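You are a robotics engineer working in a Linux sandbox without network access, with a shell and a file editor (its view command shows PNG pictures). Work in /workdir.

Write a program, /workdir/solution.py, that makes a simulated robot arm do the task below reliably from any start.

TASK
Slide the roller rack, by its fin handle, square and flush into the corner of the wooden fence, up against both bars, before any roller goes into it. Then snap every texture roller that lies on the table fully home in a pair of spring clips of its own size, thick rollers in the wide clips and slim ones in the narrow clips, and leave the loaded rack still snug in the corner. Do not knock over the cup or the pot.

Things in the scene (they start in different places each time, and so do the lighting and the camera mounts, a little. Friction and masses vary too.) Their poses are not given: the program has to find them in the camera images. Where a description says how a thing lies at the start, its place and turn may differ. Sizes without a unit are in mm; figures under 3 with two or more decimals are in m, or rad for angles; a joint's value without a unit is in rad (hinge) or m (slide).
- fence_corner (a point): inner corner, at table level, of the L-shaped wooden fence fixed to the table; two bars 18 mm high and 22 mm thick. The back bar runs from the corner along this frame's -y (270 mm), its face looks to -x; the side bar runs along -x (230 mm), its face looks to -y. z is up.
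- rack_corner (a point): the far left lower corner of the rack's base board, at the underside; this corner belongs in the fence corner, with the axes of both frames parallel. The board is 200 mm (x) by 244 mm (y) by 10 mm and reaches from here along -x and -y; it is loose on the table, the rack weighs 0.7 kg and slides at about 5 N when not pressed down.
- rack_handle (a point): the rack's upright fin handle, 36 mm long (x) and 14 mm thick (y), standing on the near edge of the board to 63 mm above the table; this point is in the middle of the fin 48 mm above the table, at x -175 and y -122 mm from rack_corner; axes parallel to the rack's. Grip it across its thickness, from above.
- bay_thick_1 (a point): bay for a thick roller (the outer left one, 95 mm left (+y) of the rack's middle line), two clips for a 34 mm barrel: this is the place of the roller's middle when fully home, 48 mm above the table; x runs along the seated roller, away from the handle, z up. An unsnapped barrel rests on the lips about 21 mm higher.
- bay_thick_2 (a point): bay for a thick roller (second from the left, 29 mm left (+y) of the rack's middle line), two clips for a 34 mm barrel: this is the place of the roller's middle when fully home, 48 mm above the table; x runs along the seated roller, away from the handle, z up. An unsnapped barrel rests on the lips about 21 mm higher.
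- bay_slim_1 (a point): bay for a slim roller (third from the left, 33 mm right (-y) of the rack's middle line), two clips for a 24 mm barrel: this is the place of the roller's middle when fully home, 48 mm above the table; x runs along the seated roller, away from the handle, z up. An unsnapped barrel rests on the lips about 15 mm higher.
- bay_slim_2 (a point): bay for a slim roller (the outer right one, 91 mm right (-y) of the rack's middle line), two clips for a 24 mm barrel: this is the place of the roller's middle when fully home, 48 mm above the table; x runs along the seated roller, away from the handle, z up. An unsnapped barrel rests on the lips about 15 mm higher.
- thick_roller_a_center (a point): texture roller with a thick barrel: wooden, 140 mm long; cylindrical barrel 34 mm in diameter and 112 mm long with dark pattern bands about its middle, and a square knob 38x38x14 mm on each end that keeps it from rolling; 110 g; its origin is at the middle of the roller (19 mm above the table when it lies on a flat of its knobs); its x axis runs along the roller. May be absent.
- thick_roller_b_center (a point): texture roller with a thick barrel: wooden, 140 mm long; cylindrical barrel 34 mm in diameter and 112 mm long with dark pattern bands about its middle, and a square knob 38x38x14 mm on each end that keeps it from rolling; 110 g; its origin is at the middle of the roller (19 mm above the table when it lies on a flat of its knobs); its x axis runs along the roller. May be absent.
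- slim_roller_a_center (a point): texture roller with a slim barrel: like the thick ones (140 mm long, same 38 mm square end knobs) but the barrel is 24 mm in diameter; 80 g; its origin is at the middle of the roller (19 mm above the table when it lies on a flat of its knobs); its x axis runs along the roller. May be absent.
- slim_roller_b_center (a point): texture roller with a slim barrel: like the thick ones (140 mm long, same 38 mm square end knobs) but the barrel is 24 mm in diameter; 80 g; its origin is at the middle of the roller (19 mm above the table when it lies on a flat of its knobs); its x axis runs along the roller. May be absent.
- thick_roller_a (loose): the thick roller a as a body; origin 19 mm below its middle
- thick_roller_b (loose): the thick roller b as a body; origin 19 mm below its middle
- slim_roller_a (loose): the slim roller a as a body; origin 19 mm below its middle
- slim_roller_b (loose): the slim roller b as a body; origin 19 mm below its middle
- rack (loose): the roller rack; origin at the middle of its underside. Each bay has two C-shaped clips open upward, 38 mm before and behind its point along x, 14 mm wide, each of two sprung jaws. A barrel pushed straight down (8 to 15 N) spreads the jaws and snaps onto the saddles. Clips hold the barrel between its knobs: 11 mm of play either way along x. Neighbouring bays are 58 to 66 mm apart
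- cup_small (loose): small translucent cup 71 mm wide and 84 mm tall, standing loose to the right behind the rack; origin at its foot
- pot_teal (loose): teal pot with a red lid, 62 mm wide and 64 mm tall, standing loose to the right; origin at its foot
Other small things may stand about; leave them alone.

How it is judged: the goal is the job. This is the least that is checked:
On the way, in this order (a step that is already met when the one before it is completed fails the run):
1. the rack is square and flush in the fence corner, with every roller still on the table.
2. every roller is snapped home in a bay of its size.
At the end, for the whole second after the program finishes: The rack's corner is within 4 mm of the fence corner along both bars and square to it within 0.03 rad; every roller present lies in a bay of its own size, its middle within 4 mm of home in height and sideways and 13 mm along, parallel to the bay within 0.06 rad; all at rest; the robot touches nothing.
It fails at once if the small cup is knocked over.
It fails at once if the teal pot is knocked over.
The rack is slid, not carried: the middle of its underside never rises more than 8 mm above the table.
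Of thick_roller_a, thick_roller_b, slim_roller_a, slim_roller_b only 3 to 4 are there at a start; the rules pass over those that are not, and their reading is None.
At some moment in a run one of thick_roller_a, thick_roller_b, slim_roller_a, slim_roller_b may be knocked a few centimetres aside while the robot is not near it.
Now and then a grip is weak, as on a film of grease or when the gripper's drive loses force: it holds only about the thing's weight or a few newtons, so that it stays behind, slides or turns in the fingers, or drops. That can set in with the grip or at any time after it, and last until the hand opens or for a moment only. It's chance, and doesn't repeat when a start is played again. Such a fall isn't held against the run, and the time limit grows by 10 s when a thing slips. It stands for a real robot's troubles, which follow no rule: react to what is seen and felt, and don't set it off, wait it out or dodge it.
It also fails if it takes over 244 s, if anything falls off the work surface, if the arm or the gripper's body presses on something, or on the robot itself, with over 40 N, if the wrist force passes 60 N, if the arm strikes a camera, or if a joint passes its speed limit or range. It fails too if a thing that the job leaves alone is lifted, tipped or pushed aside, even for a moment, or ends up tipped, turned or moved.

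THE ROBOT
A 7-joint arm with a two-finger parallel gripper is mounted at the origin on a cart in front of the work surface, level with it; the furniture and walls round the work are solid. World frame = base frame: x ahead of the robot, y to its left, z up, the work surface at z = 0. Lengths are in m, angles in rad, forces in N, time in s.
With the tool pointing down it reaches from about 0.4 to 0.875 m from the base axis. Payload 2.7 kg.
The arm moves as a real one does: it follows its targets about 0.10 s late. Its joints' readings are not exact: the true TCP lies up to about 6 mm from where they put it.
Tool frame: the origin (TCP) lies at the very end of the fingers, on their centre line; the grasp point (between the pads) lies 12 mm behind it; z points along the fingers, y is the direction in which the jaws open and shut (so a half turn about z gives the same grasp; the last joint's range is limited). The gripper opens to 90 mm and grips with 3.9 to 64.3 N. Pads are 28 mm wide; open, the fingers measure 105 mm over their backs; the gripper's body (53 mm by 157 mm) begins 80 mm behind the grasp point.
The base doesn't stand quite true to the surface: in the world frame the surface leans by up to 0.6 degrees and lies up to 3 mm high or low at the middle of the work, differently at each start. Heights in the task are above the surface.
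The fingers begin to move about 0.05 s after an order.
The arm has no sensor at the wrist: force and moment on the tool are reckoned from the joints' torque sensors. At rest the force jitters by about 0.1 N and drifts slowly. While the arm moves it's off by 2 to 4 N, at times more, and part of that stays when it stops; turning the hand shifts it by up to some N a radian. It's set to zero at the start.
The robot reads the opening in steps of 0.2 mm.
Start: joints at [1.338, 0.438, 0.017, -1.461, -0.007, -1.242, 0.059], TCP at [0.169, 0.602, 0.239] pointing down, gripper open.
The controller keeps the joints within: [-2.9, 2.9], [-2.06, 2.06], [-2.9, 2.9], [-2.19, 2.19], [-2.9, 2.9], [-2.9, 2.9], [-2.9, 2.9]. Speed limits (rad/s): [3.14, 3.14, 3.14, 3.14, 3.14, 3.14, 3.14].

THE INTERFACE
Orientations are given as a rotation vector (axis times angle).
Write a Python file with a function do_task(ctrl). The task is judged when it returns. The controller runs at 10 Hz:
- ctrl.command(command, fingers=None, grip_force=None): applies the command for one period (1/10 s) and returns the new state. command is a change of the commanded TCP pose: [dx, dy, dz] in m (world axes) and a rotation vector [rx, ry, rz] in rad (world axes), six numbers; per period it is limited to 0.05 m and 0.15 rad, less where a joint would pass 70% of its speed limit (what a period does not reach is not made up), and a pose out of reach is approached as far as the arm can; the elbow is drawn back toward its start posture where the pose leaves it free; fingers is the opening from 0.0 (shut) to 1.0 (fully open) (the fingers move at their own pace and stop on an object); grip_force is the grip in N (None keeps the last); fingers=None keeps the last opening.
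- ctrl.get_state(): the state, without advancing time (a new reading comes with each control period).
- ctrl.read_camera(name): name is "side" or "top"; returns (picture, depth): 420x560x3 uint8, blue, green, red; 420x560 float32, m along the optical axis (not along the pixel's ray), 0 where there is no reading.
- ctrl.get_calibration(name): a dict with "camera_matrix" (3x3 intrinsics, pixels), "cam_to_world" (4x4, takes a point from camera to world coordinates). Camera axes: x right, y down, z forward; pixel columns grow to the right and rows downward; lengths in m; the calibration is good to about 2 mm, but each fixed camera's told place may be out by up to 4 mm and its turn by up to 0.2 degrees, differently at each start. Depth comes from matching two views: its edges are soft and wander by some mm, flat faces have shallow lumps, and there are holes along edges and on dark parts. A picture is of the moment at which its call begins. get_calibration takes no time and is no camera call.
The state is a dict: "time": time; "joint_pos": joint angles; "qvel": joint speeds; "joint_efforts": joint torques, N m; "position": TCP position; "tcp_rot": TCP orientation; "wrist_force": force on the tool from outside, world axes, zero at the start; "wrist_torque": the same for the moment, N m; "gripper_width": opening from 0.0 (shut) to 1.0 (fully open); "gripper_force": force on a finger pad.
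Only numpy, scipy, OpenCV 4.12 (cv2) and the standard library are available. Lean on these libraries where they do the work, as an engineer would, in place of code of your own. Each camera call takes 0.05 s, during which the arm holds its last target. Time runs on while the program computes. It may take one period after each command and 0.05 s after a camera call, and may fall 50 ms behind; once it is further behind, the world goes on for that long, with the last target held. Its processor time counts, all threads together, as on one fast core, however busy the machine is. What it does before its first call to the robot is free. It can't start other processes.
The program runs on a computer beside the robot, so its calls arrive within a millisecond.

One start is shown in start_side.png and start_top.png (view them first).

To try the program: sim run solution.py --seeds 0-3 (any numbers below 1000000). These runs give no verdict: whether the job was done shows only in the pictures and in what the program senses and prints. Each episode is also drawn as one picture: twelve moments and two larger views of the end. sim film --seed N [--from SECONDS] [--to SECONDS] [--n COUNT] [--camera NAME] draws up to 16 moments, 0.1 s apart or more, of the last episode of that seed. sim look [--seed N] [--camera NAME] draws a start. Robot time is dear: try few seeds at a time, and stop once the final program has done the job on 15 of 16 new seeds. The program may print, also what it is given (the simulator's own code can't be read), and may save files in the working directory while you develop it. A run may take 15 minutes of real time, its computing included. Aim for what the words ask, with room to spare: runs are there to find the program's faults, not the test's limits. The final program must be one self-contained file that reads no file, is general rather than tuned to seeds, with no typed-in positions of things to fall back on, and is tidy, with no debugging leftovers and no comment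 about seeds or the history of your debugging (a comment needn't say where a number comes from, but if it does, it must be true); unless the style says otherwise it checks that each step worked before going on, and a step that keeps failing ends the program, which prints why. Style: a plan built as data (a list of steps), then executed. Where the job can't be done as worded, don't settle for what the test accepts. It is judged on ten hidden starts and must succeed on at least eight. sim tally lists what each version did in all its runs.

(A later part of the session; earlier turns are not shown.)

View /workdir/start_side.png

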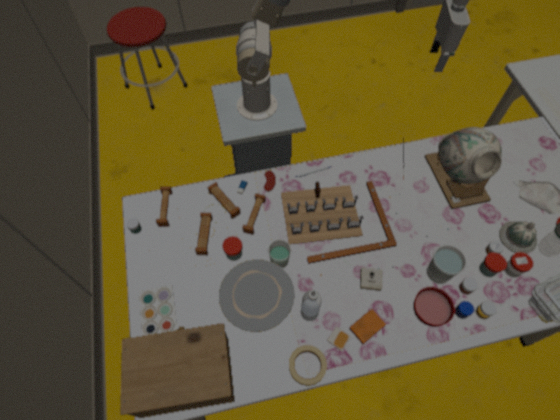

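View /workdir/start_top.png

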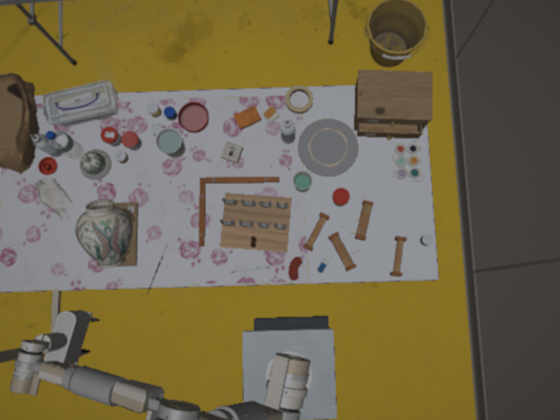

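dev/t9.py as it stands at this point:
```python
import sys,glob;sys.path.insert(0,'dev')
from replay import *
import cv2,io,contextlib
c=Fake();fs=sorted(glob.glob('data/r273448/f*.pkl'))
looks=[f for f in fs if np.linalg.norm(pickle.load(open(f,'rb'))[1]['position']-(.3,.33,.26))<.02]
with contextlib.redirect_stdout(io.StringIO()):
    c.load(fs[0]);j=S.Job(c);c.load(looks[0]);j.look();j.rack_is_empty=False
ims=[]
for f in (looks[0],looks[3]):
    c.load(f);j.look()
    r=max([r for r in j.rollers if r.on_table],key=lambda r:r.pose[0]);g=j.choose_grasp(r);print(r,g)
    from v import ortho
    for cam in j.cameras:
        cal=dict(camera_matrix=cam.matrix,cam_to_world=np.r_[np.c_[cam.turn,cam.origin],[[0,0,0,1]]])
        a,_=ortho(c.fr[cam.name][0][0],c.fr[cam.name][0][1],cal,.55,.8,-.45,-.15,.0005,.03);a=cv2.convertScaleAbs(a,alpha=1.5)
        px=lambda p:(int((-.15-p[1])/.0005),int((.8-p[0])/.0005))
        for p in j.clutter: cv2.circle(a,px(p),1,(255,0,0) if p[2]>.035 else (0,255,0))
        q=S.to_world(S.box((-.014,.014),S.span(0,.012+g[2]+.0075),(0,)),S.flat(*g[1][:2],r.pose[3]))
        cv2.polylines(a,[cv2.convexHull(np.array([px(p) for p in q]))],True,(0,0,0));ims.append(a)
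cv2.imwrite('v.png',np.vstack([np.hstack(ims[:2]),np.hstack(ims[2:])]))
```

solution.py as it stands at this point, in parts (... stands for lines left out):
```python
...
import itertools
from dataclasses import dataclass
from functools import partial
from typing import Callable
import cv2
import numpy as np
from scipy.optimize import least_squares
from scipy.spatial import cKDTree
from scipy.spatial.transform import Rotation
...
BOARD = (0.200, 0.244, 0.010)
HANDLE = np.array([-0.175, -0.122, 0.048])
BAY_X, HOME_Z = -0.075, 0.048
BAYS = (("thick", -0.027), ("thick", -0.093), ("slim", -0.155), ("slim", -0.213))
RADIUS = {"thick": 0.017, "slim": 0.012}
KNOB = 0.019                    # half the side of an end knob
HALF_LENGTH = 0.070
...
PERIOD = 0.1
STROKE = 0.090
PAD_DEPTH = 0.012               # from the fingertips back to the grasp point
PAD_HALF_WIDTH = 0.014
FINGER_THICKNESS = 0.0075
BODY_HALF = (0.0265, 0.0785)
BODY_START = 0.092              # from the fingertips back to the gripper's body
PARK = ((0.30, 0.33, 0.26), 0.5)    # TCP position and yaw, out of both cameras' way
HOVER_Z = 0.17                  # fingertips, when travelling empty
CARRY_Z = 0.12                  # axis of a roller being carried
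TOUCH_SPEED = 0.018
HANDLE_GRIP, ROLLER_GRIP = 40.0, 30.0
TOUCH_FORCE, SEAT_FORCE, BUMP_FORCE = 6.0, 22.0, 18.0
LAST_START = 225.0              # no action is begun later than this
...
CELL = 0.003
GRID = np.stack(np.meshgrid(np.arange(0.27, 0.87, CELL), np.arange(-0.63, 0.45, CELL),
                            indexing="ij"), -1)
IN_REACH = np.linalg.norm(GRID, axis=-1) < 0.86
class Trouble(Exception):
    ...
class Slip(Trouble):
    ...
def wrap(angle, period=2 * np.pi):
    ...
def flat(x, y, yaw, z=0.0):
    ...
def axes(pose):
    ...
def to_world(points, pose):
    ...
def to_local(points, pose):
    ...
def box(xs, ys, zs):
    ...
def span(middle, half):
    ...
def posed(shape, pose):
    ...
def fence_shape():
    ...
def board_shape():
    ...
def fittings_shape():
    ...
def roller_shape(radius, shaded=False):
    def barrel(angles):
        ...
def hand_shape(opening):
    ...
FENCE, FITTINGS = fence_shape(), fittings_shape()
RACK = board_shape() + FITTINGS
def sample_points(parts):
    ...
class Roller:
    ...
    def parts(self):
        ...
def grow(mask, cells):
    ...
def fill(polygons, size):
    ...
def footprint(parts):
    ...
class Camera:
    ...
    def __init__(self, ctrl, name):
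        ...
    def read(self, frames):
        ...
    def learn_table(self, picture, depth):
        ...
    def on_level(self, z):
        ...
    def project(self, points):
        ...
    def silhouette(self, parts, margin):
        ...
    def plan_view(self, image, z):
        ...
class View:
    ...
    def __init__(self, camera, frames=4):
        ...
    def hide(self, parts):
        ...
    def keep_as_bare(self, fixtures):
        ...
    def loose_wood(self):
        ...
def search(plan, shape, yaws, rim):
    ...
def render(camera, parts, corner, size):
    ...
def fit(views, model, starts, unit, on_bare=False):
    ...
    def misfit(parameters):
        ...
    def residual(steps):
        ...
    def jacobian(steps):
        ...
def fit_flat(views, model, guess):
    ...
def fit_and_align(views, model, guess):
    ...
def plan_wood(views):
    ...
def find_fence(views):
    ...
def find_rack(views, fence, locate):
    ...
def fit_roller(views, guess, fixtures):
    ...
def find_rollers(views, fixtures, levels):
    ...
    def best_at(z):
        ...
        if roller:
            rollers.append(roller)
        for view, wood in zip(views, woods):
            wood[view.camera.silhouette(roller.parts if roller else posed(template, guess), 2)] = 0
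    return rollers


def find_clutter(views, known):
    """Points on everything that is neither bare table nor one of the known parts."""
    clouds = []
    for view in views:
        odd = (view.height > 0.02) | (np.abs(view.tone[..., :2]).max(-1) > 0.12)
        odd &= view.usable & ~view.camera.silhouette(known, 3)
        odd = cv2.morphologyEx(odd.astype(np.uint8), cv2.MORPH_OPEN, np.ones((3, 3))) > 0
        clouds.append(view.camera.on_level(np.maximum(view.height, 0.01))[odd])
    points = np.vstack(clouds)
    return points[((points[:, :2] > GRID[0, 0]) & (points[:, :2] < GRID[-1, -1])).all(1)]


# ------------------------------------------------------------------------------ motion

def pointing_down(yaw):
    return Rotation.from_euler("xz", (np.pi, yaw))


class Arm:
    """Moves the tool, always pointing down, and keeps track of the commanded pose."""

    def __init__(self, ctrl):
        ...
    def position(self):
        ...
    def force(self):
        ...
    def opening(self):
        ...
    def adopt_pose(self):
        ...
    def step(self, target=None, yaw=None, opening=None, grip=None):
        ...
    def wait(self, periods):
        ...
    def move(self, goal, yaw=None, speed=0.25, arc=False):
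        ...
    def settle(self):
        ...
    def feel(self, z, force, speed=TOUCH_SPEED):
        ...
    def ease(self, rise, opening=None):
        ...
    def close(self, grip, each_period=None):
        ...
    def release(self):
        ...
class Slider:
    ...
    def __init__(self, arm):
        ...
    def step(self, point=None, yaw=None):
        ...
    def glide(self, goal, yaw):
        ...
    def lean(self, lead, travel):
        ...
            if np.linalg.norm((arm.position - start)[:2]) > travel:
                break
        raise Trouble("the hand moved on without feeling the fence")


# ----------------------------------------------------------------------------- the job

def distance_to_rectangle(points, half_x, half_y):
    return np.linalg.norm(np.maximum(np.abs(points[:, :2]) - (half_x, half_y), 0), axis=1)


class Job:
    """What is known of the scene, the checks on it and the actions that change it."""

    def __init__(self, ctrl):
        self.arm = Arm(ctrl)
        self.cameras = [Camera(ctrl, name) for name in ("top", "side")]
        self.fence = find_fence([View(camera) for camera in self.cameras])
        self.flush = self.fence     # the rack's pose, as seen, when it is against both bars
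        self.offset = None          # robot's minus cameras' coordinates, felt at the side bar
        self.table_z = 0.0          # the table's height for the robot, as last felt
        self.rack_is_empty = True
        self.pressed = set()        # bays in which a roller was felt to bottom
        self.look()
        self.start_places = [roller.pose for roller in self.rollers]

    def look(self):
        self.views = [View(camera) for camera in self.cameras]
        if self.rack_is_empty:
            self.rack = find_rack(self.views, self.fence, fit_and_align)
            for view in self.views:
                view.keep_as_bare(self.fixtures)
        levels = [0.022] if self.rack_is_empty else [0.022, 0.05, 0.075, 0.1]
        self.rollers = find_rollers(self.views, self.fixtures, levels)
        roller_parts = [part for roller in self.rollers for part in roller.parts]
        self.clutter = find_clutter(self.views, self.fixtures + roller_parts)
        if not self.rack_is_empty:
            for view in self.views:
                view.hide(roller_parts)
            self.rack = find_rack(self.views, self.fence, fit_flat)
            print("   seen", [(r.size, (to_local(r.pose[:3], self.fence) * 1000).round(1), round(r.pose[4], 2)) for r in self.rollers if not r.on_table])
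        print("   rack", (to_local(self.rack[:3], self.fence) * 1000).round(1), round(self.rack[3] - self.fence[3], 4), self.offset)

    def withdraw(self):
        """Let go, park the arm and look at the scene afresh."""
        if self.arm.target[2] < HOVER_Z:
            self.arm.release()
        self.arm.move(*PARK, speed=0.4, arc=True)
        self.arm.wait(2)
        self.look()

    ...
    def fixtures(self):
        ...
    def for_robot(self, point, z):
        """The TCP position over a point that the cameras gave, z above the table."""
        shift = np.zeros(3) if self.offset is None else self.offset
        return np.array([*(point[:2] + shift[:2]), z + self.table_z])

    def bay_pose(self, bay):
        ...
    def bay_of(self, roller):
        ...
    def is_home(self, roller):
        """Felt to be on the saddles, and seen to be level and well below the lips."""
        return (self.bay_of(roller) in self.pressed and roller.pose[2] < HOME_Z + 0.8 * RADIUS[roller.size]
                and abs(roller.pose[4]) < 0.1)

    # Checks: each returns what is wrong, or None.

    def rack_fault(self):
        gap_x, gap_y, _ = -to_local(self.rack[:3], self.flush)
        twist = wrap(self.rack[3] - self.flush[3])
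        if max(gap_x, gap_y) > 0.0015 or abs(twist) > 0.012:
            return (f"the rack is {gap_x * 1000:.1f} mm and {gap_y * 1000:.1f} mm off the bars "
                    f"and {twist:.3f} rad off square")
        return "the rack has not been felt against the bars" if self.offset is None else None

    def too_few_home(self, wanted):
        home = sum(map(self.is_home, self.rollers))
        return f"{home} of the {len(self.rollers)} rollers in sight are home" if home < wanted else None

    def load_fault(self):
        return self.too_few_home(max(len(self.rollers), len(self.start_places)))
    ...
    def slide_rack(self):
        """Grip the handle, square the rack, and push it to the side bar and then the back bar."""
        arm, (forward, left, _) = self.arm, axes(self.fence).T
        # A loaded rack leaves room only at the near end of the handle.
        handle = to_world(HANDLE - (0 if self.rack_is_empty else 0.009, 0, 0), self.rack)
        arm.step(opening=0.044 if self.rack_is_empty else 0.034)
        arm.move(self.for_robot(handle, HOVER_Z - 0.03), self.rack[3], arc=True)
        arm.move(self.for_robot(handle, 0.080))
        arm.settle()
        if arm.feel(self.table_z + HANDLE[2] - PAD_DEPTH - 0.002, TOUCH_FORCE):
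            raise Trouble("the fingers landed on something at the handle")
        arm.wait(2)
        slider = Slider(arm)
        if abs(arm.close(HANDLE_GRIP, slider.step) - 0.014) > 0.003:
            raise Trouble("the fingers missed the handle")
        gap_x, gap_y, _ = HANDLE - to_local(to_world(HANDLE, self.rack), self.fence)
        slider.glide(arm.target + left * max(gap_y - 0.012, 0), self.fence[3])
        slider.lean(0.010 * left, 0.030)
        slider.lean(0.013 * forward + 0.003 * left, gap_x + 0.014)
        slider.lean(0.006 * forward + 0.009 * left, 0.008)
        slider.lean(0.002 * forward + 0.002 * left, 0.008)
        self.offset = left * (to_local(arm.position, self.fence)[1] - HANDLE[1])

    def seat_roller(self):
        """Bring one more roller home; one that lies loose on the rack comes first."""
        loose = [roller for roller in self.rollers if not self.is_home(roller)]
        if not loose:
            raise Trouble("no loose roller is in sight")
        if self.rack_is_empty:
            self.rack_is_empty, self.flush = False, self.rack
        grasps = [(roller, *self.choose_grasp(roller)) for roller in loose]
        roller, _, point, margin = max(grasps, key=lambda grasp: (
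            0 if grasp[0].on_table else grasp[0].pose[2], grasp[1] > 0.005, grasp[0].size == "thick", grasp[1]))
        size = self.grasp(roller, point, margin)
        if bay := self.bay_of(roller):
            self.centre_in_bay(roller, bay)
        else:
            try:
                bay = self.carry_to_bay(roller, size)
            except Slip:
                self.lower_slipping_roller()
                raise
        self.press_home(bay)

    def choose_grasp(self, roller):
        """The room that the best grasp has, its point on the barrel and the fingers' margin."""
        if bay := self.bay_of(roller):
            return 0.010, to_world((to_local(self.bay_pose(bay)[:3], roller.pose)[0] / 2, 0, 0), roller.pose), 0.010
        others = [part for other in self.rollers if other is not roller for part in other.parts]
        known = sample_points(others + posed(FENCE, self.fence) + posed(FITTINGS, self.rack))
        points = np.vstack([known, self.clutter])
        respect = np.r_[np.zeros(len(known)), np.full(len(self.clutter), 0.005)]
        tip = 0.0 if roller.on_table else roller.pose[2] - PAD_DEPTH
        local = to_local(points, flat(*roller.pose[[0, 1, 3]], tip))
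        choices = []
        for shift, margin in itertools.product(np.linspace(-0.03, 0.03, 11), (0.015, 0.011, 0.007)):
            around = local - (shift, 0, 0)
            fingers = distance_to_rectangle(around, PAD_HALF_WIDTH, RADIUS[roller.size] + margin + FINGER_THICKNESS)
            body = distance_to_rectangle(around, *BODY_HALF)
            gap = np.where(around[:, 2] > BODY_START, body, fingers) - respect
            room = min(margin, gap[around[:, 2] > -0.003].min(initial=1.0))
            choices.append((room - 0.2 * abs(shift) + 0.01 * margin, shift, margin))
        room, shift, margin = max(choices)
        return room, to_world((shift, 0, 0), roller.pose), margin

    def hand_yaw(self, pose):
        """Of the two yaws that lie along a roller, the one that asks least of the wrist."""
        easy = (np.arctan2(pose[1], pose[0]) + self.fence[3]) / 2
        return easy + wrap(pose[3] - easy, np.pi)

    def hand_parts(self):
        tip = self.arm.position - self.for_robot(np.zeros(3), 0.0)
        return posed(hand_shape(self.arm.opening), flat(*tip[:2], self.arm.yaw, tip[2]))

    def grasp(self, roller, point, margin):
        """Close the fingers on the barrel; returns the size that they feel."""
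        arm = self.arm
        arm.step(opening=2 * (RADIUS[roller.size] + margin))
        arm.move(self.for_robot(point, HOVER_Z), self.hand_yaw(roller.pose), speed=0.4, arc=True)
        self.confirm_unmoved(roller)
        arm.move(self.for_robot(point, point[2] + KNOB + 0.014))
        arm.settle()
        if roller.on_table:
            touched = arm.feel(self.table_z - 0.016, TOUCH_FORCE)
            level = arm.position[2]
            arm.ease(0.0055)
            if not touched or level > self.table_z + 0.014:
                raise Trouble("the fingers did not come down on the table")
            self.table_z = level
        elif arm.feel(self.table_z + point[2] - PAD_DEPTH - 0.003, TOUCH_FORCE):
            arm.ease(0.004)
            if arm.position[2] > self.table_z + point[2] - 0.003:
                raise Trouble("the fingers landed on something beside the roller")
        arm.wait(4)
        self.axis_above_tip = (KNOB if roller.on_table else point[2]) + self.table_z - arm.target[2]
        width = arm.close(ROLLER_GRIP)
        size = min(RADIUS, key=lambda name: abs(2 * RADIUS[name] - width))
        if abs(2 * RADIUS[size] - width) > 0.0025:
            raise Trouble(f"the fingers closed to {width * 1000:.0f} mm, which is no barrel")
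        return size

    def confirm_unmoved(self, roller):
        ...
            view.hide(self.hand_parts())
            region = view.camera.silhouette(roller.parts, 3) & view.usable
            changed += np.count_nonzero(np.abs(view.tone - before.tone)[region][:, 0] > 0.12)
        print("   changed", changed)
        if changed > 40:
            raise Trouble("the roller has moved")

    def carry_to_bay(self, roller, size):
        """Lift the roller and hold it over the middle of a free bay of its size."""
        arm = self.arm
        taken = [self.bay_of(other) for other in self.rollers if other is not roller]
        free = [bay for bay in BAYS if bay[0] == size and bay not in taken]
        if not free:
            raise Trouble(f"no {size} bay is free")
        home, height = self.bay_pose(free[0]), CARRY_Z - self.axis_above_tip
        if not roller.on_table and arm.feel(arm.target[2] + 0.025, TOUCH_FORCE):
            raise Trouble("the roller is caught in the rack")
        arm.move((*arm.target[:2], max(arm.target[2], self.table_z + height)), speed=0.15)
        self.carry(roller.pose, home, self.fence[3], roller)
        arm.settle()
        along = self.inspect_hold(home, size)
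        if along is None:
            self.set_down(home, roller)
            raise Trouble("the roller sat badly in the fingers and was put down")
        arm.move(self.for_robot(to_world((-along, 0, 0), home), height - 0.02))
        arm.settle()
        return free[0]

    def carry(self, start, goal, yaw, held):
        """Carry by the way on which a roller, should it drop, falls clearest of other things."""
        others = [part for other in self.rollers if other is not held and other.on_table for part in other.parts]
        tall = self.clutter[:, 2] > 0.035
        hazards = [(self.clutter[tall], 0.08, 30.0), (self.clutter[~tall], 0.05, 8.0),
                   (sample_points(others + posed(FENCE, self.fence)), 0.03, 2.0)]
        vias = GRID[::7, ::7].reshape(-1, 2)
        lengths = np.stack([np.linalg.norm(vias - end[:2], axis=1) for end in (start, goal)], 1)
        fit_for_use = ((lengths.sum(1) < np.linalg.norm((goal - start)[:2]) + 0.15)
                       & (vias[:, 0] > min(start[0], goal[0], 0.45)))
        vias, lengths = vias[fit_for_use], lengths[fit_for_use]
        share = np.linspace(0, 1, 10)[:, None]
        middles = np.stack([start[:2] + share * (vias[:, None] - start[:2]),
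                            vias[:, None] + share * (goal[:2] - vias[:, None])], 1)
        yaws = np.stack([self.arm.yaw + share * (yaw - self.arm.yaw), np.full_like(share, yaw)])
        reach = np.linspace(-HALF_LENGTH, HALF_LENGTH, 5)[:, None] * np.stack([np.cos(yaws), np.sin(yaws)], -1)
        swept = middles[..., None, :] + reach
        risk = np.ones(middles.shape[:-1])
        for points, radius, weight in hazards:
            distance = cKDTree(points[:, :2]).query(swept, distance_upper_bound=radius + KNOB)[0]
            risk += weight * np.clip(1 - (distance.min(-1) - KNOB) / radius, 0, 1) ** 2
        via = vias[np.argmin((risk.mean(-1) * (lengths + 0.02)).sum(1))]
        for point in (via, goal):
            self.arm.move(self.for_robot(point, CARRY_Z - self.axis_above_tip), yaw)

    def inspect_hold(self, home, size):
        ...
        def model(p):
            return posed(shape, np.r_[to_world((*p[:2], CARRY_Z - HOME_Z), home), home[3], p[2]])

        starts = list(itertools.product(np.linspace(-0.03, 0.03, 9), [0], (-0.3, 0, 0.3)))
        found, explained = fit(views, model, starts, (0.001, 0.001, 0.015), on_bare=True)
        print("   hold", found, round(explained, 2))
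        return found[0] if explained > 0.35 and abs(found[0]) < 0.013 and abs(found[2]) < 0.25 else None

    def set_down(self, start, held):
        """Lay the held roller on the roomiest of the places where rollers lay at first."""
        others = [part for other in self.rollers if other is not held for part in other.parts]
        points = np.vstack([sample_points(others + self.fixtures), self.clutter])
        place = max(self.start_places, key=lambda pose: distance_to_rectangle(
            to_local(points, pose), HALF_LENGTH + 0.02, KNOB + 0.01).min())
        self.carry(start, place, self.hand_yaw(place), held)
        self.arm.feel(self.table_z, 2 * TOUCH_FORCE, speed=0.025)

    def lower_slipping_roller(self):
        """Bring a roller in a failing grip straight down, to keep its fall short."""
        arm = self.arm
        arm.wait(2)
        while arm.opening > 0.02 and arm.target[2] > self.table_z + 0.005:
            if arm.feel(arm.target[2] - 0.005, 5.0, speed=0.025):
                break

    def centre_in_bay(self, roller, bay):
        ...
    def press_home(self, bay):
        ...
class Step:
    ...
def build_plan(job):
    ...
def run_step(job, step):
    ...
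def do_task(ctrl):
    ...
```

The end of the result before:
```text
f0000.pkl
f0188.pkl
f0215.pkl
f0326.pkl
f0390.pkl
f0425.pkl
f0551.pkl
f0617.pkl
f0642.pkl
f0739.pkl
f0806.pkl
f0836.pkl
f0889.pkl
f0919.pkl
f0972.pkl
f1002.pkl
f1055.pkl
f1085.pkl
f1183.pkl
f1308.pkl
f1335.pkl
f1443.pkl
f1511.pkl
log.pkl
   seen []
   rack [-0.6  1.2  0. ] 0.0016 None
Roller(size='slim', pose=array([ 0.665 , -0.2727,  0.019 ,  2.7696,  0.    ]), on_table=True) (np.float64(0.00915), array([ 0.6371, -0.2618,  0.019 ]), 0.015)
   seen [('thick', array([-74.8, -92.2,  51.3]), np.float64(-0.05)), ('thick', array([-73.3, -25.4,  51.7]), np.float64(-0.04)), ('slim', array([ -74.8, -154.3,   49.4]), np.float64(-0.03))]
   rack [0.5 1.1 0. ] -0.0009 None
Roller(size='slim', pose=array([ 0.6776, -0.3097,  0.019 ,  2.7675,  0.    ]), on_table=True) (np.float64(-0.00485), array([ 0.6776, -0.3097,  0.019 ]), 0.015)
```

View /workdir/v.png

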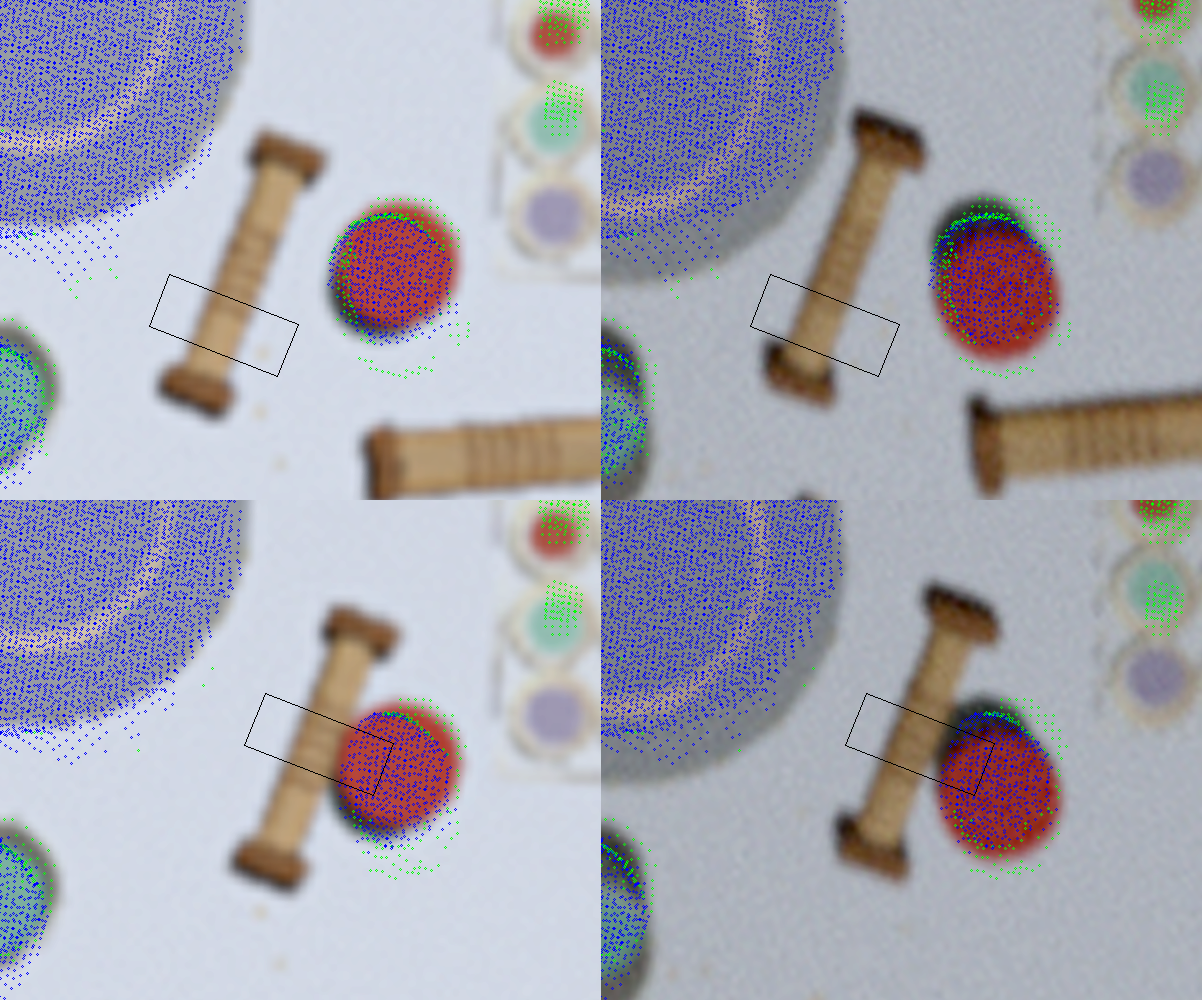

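```bash
cd /workdir; python3 - <<'E'
s=open('solution.py').read()
def rep(a,b):
    global s
    assert s.count(a)==1,a
    s=s.replace(a,b)
def between(a,b,new):
    global s
    i=s.index(a);j=s.index(b,i);s=s[:i]+new+s[j:]
between("def find_clutter","# ------------------------------------------------------------------------------ motion",'''def find_clutter(views, known):
    """Points on everything that is neither bare table nor one of the known parts."""
    filled = [cv2.morphologyEx(((view.height > 0.02) | (np.abs(view.tone[..., :2]).max(-1) > 0.12)).astype(np.uint8),
                               cv2.MORPH_OPEN, np.ones((3, 3))) > 0 for view in views]
    points = np.vstack([view.camera.on_level(np.maximum(view.height, 0.01))
                        [mask & view.usable & ~view.camera.silhouette(known, 3)]
                        for view, mask in zip(views, filled)])
    points = points[((points[:, :2] > GRID[0, 0]) & (points[:, :2] < GRID[-1, -1])).all(1)]
    # Soft depth edges leave points in thin air, where the other camera sees bare table.
    for view, mask in zip(views, filled):
        pixels = view.camera.project(points).round().astype(int)
        u, v = np.clip(pixels, 0, np.array(mask.shape[::-1]) - 1).T
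        points = points[mask[v, u]]
    return points


''')
between("def distance_to_rectangle","class Job",'''def distance_to_rectangle(points, half_x, half_y):
    """In plan, from a rectangle about the origin; negative inside it."""
    beyond = np.abs(points[:, :2]) - (half_x, half_y)
    return np.linalg.norm(np.maximum(beyond, 0), axis=1) + np.minimum(beyond.max(1), 0)


@dataclass
class Grasp:
    roller: Roller
    point: np.ndarray   # between the pads
    opening: float
    room: float         # how far the hand may be off before a finger meets something
    slow_below: float   # the height of the tallest thing near the fingers
    way_out: np.ndarray  # a first move, away from what the roller lies against

    @property
    def shift(self):
        """From the roller's middle along its axis."""
        return to_local(self.point, self.roller.pose)[0]

    @property
    def fits_bay(self):
        return abs(self.shift) < 0.011


''')
rep('''        self.flush = self.fence     # the rack's pose, as seen, when it is against both bars
''','''        self.flush = None           # the rack's pose, as seen after it was felt against both bars
        self.just_pushed = False
''')
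rep("self.offset = None          #","self.offset = np.zeros(3)   #")
rep('''        shift = np.zeros(3) if self.offset is None else self.offset
        return np.array([*(point[:2] + shift[:2]), z + self.table_z])''','''        return np.array([*(point[:2] + self.offset[:2]), z + self.table_z])''')
rep('''        self.look()
        self.start_places''','''        self.first_clutter = np.empty((0, 3))
        self.look()
        self.first_clutter = self.clutter
        self.start_places''')
rep("self.clutter = find_clutter(self.views, self.fixtures + roller_parts)","self.clutter = np.vstack([self.first_clutter, find_clutter(self.views, self.fixtures + roller_parts)])")
rep('''        print("   rack"''','''        if self.just_pushed and self.rack_gap(self.fence) is None:
            self.flush = self.rack
        self.just_pushed = False
        print("   rack"''')
between("    def rack_fault","    def too_few_home",'''    def rack_gap(self, corner):
        gap_x, gap_y, _ = -to_local(self.rack[:3], corner)
        twist = wrap(self.rack[3] - corner[3])
        if max(gap_x, gap_y) < 0.0018 and abs(twist) < 0.012:
            return None
        return f"the rack is {gap_x * 1000:.1f} mm and {gap_y * 1000:.1f} mm off the bars, {twist:.3f} rad off square"

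    def rack_fault(self):
        if self.flush is None:
            return self.rack_gap(self.fence) or "the rack has not been felt against the bars"
        return self.rack_gap(self.flush)

''')
rep('''[1] - HANDLE[1])
''','''[1] - HANDLE[1])
        self.just_pushed = True
''')
between("    def seat_roller","    def hand_yaw",'''    def seat_roller(self):
        """Bring one more roller home; one that lies loose on the rack comes first."""
        self.rack_is_empty = False
        grasps = [grasp for roller in self.rollers if not self.is_home(roller) for grasp in self.grasps(roller)]
        if not grasps:
            raise Trouble("no loose roller is in sight that the fingers have room for")
        grasp = max(grasps, key=lambda g: (
            0 if g.roller.on_table else g.roller.pose[2], g.room > 0.006, g.room > 0.006 and g.fits_bay,
            g.room > 0.006 and g.roller.size == "thick", g.room - 0.1 * abs(g.shift) + 0.01 * g.opening))
        print("   grasp", grasp)
        size = self.take(grasp)
        if bay := self.bay_of(grasp.roller):
            self.centre_in_bay(grasp.roller, bay)
        else:
            try:
                bay = self.carry_to_bay(grasp, size)
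            except Slip:
                self.lower_slipping_roller()
                raise
        self.press_home(bay)

    def others(self, roller):
        return [part for other in self.rollers if other is not roller for part in other.parts]

    def grasps(self, roller):
        """The grasps, on the barrel or on a knob, that keep the hand off the clutter."""
        radius, top = RADIUS[roller.size], roller.pose[2] + KNOB
        if bay := self.bay_of(roller):
            # Halfway between the roller's middle and the bay's, so that it can be centred.
            point = to_world((to_local(self.bay_pose(bay)[:3], roller.pose)[0] / 2, 0, 0), roller.pose)
            yield Grasp(roller, point, 2 * (radius + 0.010), 0.010, top, np.zeros(3))
            return
        level = flat(*roller.pose[[0, 1, 3]])
        clutter = to_local(self.clutter, level)
        known = to_local(sample_points(self.others(roller) + self.fixtures), level)
        way_out = np.zeros(3)
        crowding = clutter[distance_to_rectangle(clutter, HALF_LENGTH, KNOB) < 0.012]
        if len(crowding):
            way_out[:2] = np.clip(crowding[:, :2], (-0.056, 0), (0.056, 0)).mean(0) - crowding[:, :2].mean(0)
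            way_out /= np.linalg.norm(way_out) + 1e-9
        # With the hand a little to the free side, closing it draws the roller off its neighbour.
        aside = 0.004 * way_out[1]
        holds = [(shift, radius) for shift in np.linspace(-0.04, 0.04, 9)] + [(-0.066, KNOB), (0.066, KNOB)]
        for (shift, half_width), margin in itertools.product(holds, (0.015, 0.011, 0.007)):
            point = to_world((shift, aside, 0), roller.pose)
            tip = 0.0 if roller.on_table else point[2] - PAD_DEPTH - 0.003
            gaps, tallest = [], top
            for points in (clutter, known):
                near = points[points[:, 2] > tip] - to_local(point, level) * (1, 1, 0)
                fingers = distance_to_rectangle(near, PAD_HALF_WIDTH, half_width + margin + FINGER_THICKNESS)
                body = distance_to_rectangle(near[near[:, 2] > tip + BODY_START + 0.008], *BODY_HALF)
                gaps.append(min(fingers.min(initial=1.0), body.min(initial=1.0)))
                tallest = near[fingers < 0.02, 2].max(initial=tallest)
            if gaps[0] > 0.007:
                room = min(margin - abs(aside), gaps[0] - 0.004, gaps[1])
                yield Grasp(roller, point, 2 * (half_width + margin), room, tallest, axes(level) @ way_out * 0.015)

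''')
rep('''    def grasp(self, roller, point, margin):
        """Close the fingers on the barrel; returns the size that they feel."""
        arm = self.arm
        arm.step(opening=2 * (RADIUS[roller.size] + margin))''','''    def take(self, grasp):
        """Close the fingers on a roller; returns the size of barrel that they feel."""
        arm, roller, point = self.arm, grasp.roller, grasp.point
        arm.step(opening=grasp.opening)''')
rep("point[2] + KNOB + 0.014))","grasp.slow_below + 0.014))")
rep('''        if abs(2 * RADIUS[size] - width) > 0.0025:
            raise Trouble(f"the fingers closed to {width * 1000:.0f} mm, which is no barrel")''','''        if grasp.fits_bay and abs(2 * RADIUS[size] - width) > 0.0025:
            raise Trouble(f"the fingers closed to {width * 1000:.0f} mm, which is no barrel")''')
between("    def carry_to_bay","        tall = self.clutter",'''    def carry_to_bay(self, grasp, size):
        """Lift the roller and hold it over the middle of a free bay of its size."""
        arm, roller, height = self.arm, grasp.roller, CARRY_Z - self.axis_above_tip
        if grasp.way_out.any():
            arm.move(arm.target + grasp.way_out + (0, 0, 0.004), speed=0.04)
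        if not roller.on_table and arm.feel(arm.target[2] + 0.025, TOUCH_FORCE):
            raise Trouble("the roller is caught in the rack")
        arm.move((*arm.target[:2], max(arm.target[2], self.table_z + height)), speed=0.15)
        if not grasp.fits_bay:
            self.set_down(roller, -grasp.shift * np.cos(arm.yaw - roller.pose[3]))
            raise Trouble("the roller could be gripped only near its end and was moved to a roomier place")
        taken = [self.bay_of(other) for other in self.rollers if other is not roller]
        bay = next((bay for bay in BAYS if bay[0] == size and bay not in taken), None)
        if bay is None:
            self.set_down(roller)
            raise Trouble(f"no {size} bay is free")
        home = self.bay_pose(bay)
        self.carry(roller, home)
        arm.settle()
        along = self.inspect_hold(home, size)
        if along is None:
            self.set_down(roller)
            raise Trouble("the roller sat badly in the fingers and was put down")
        arm.move(self.for_robot(to_world((-along, 0, 0), home), height - 0.02))
        arm.settle()
        return bay

    def carry(self, roller, pose, along=0.0):
        """Carry the roller to above a pose, by the way on which a drop would do least harm.

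        Its middle is `along` from the grasp point, on the tool's x axis.
        """
        start, goal, yaw = self.arm.target - self.offset, to_world((-along, 0, 0), pose), pose[3]
        others = [part for other in self.rollers if other is not roller and other.on_table for part in other.parts]
''')
rep("reach = np.linspace(-HALF_LENGTH, HALF_LENGTH, 5)[:, None] *","reach = np.linspace(*span(along, HALF_LENGTH), 5)[:, None] *")
between("    def set_down","    def lower_slipping",'''    def set_down(self, roller, along=0.0):
        """Lay the held roller on the roomiest of the places where rollers lay at first."""
        points = np.vstack([sample_points(self.others(roller) + self.fixtures), self.clutter])
        place = max(self.start_places, key=lambda pose: distance_to_rectangle(
            to_local(points, pose), HALF_LENGTH + 0.02, KNOB + 0.01).min())
        self.carry(roller, flat(*place[:2], self.hand_yaw(place)), along)
        self.arm.move((*self.arm.target[:2], self.table_z + 0.07))
        self.arm.wait(2)
        self.arm.feel(self.table_z, TOUCH_FORCE)

''')
open('solution.py','w').write(s)
t=open('dev/t9.py').read()
t=t.replace("g=j.choose_grasp(r);print(r,g)","""
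    G=max(j.grasps(r),key=lambda g:(g.room > 0.006, g.room > 0.006 and g.fits_bay,g.room - 0.1 * abs(g.shift) + 0.01 * g.opening));print(G,G.shift);g=(0,G.point,G.opening/2-.012)""")
open('dev/t9.py','w').write(t)
E
python3 dev/t9.py | grep -v cand
```

View /workdir/v.png

```text
   seen []
   rack [-0.6  1.2  0. ] 0.0016 [0. 0. 0.]
Grasp(roller=Roller(size='slim', pose=array([ 0.665 , -0.2727,  0.019 ,  2.7696,  0.    ]), on_table=True), point=array([ 0.665 , -0.2727,  0.019 ]), opening=0.038, room=np.float64(0.007), slow_below=np.float64(0.060247516069044105), way_out=array([0., 0., 0.])) 0.0
   seen [('thick', array([-74.8, -92.2,  51.3]), np.float64(-0.05)), ('thick', array([-73.3, -25.4,  51.7]), np.float64(-0.04)), ('slim', array([ -74.8, -154.3,   49.4]), np.float64(-0.03))]
   rack [0.5 1.1 0. ] -0.0009 [0. 0. 0.]
Grasp(roller=Roller(size='slim', pose=array([ 0.6776, -0.3097,  0.019 ,  2.7675,  0.    ]), on_table=True), point=array([ 0.7405, -0.3301,  0.019 ]), opening=0.068, room=np.float64(0.01100000018181047), slow_below=np.float64(0.038), way_out=array([0.0055, 0.014 , 0.    ])) -0.06599999999999998
```

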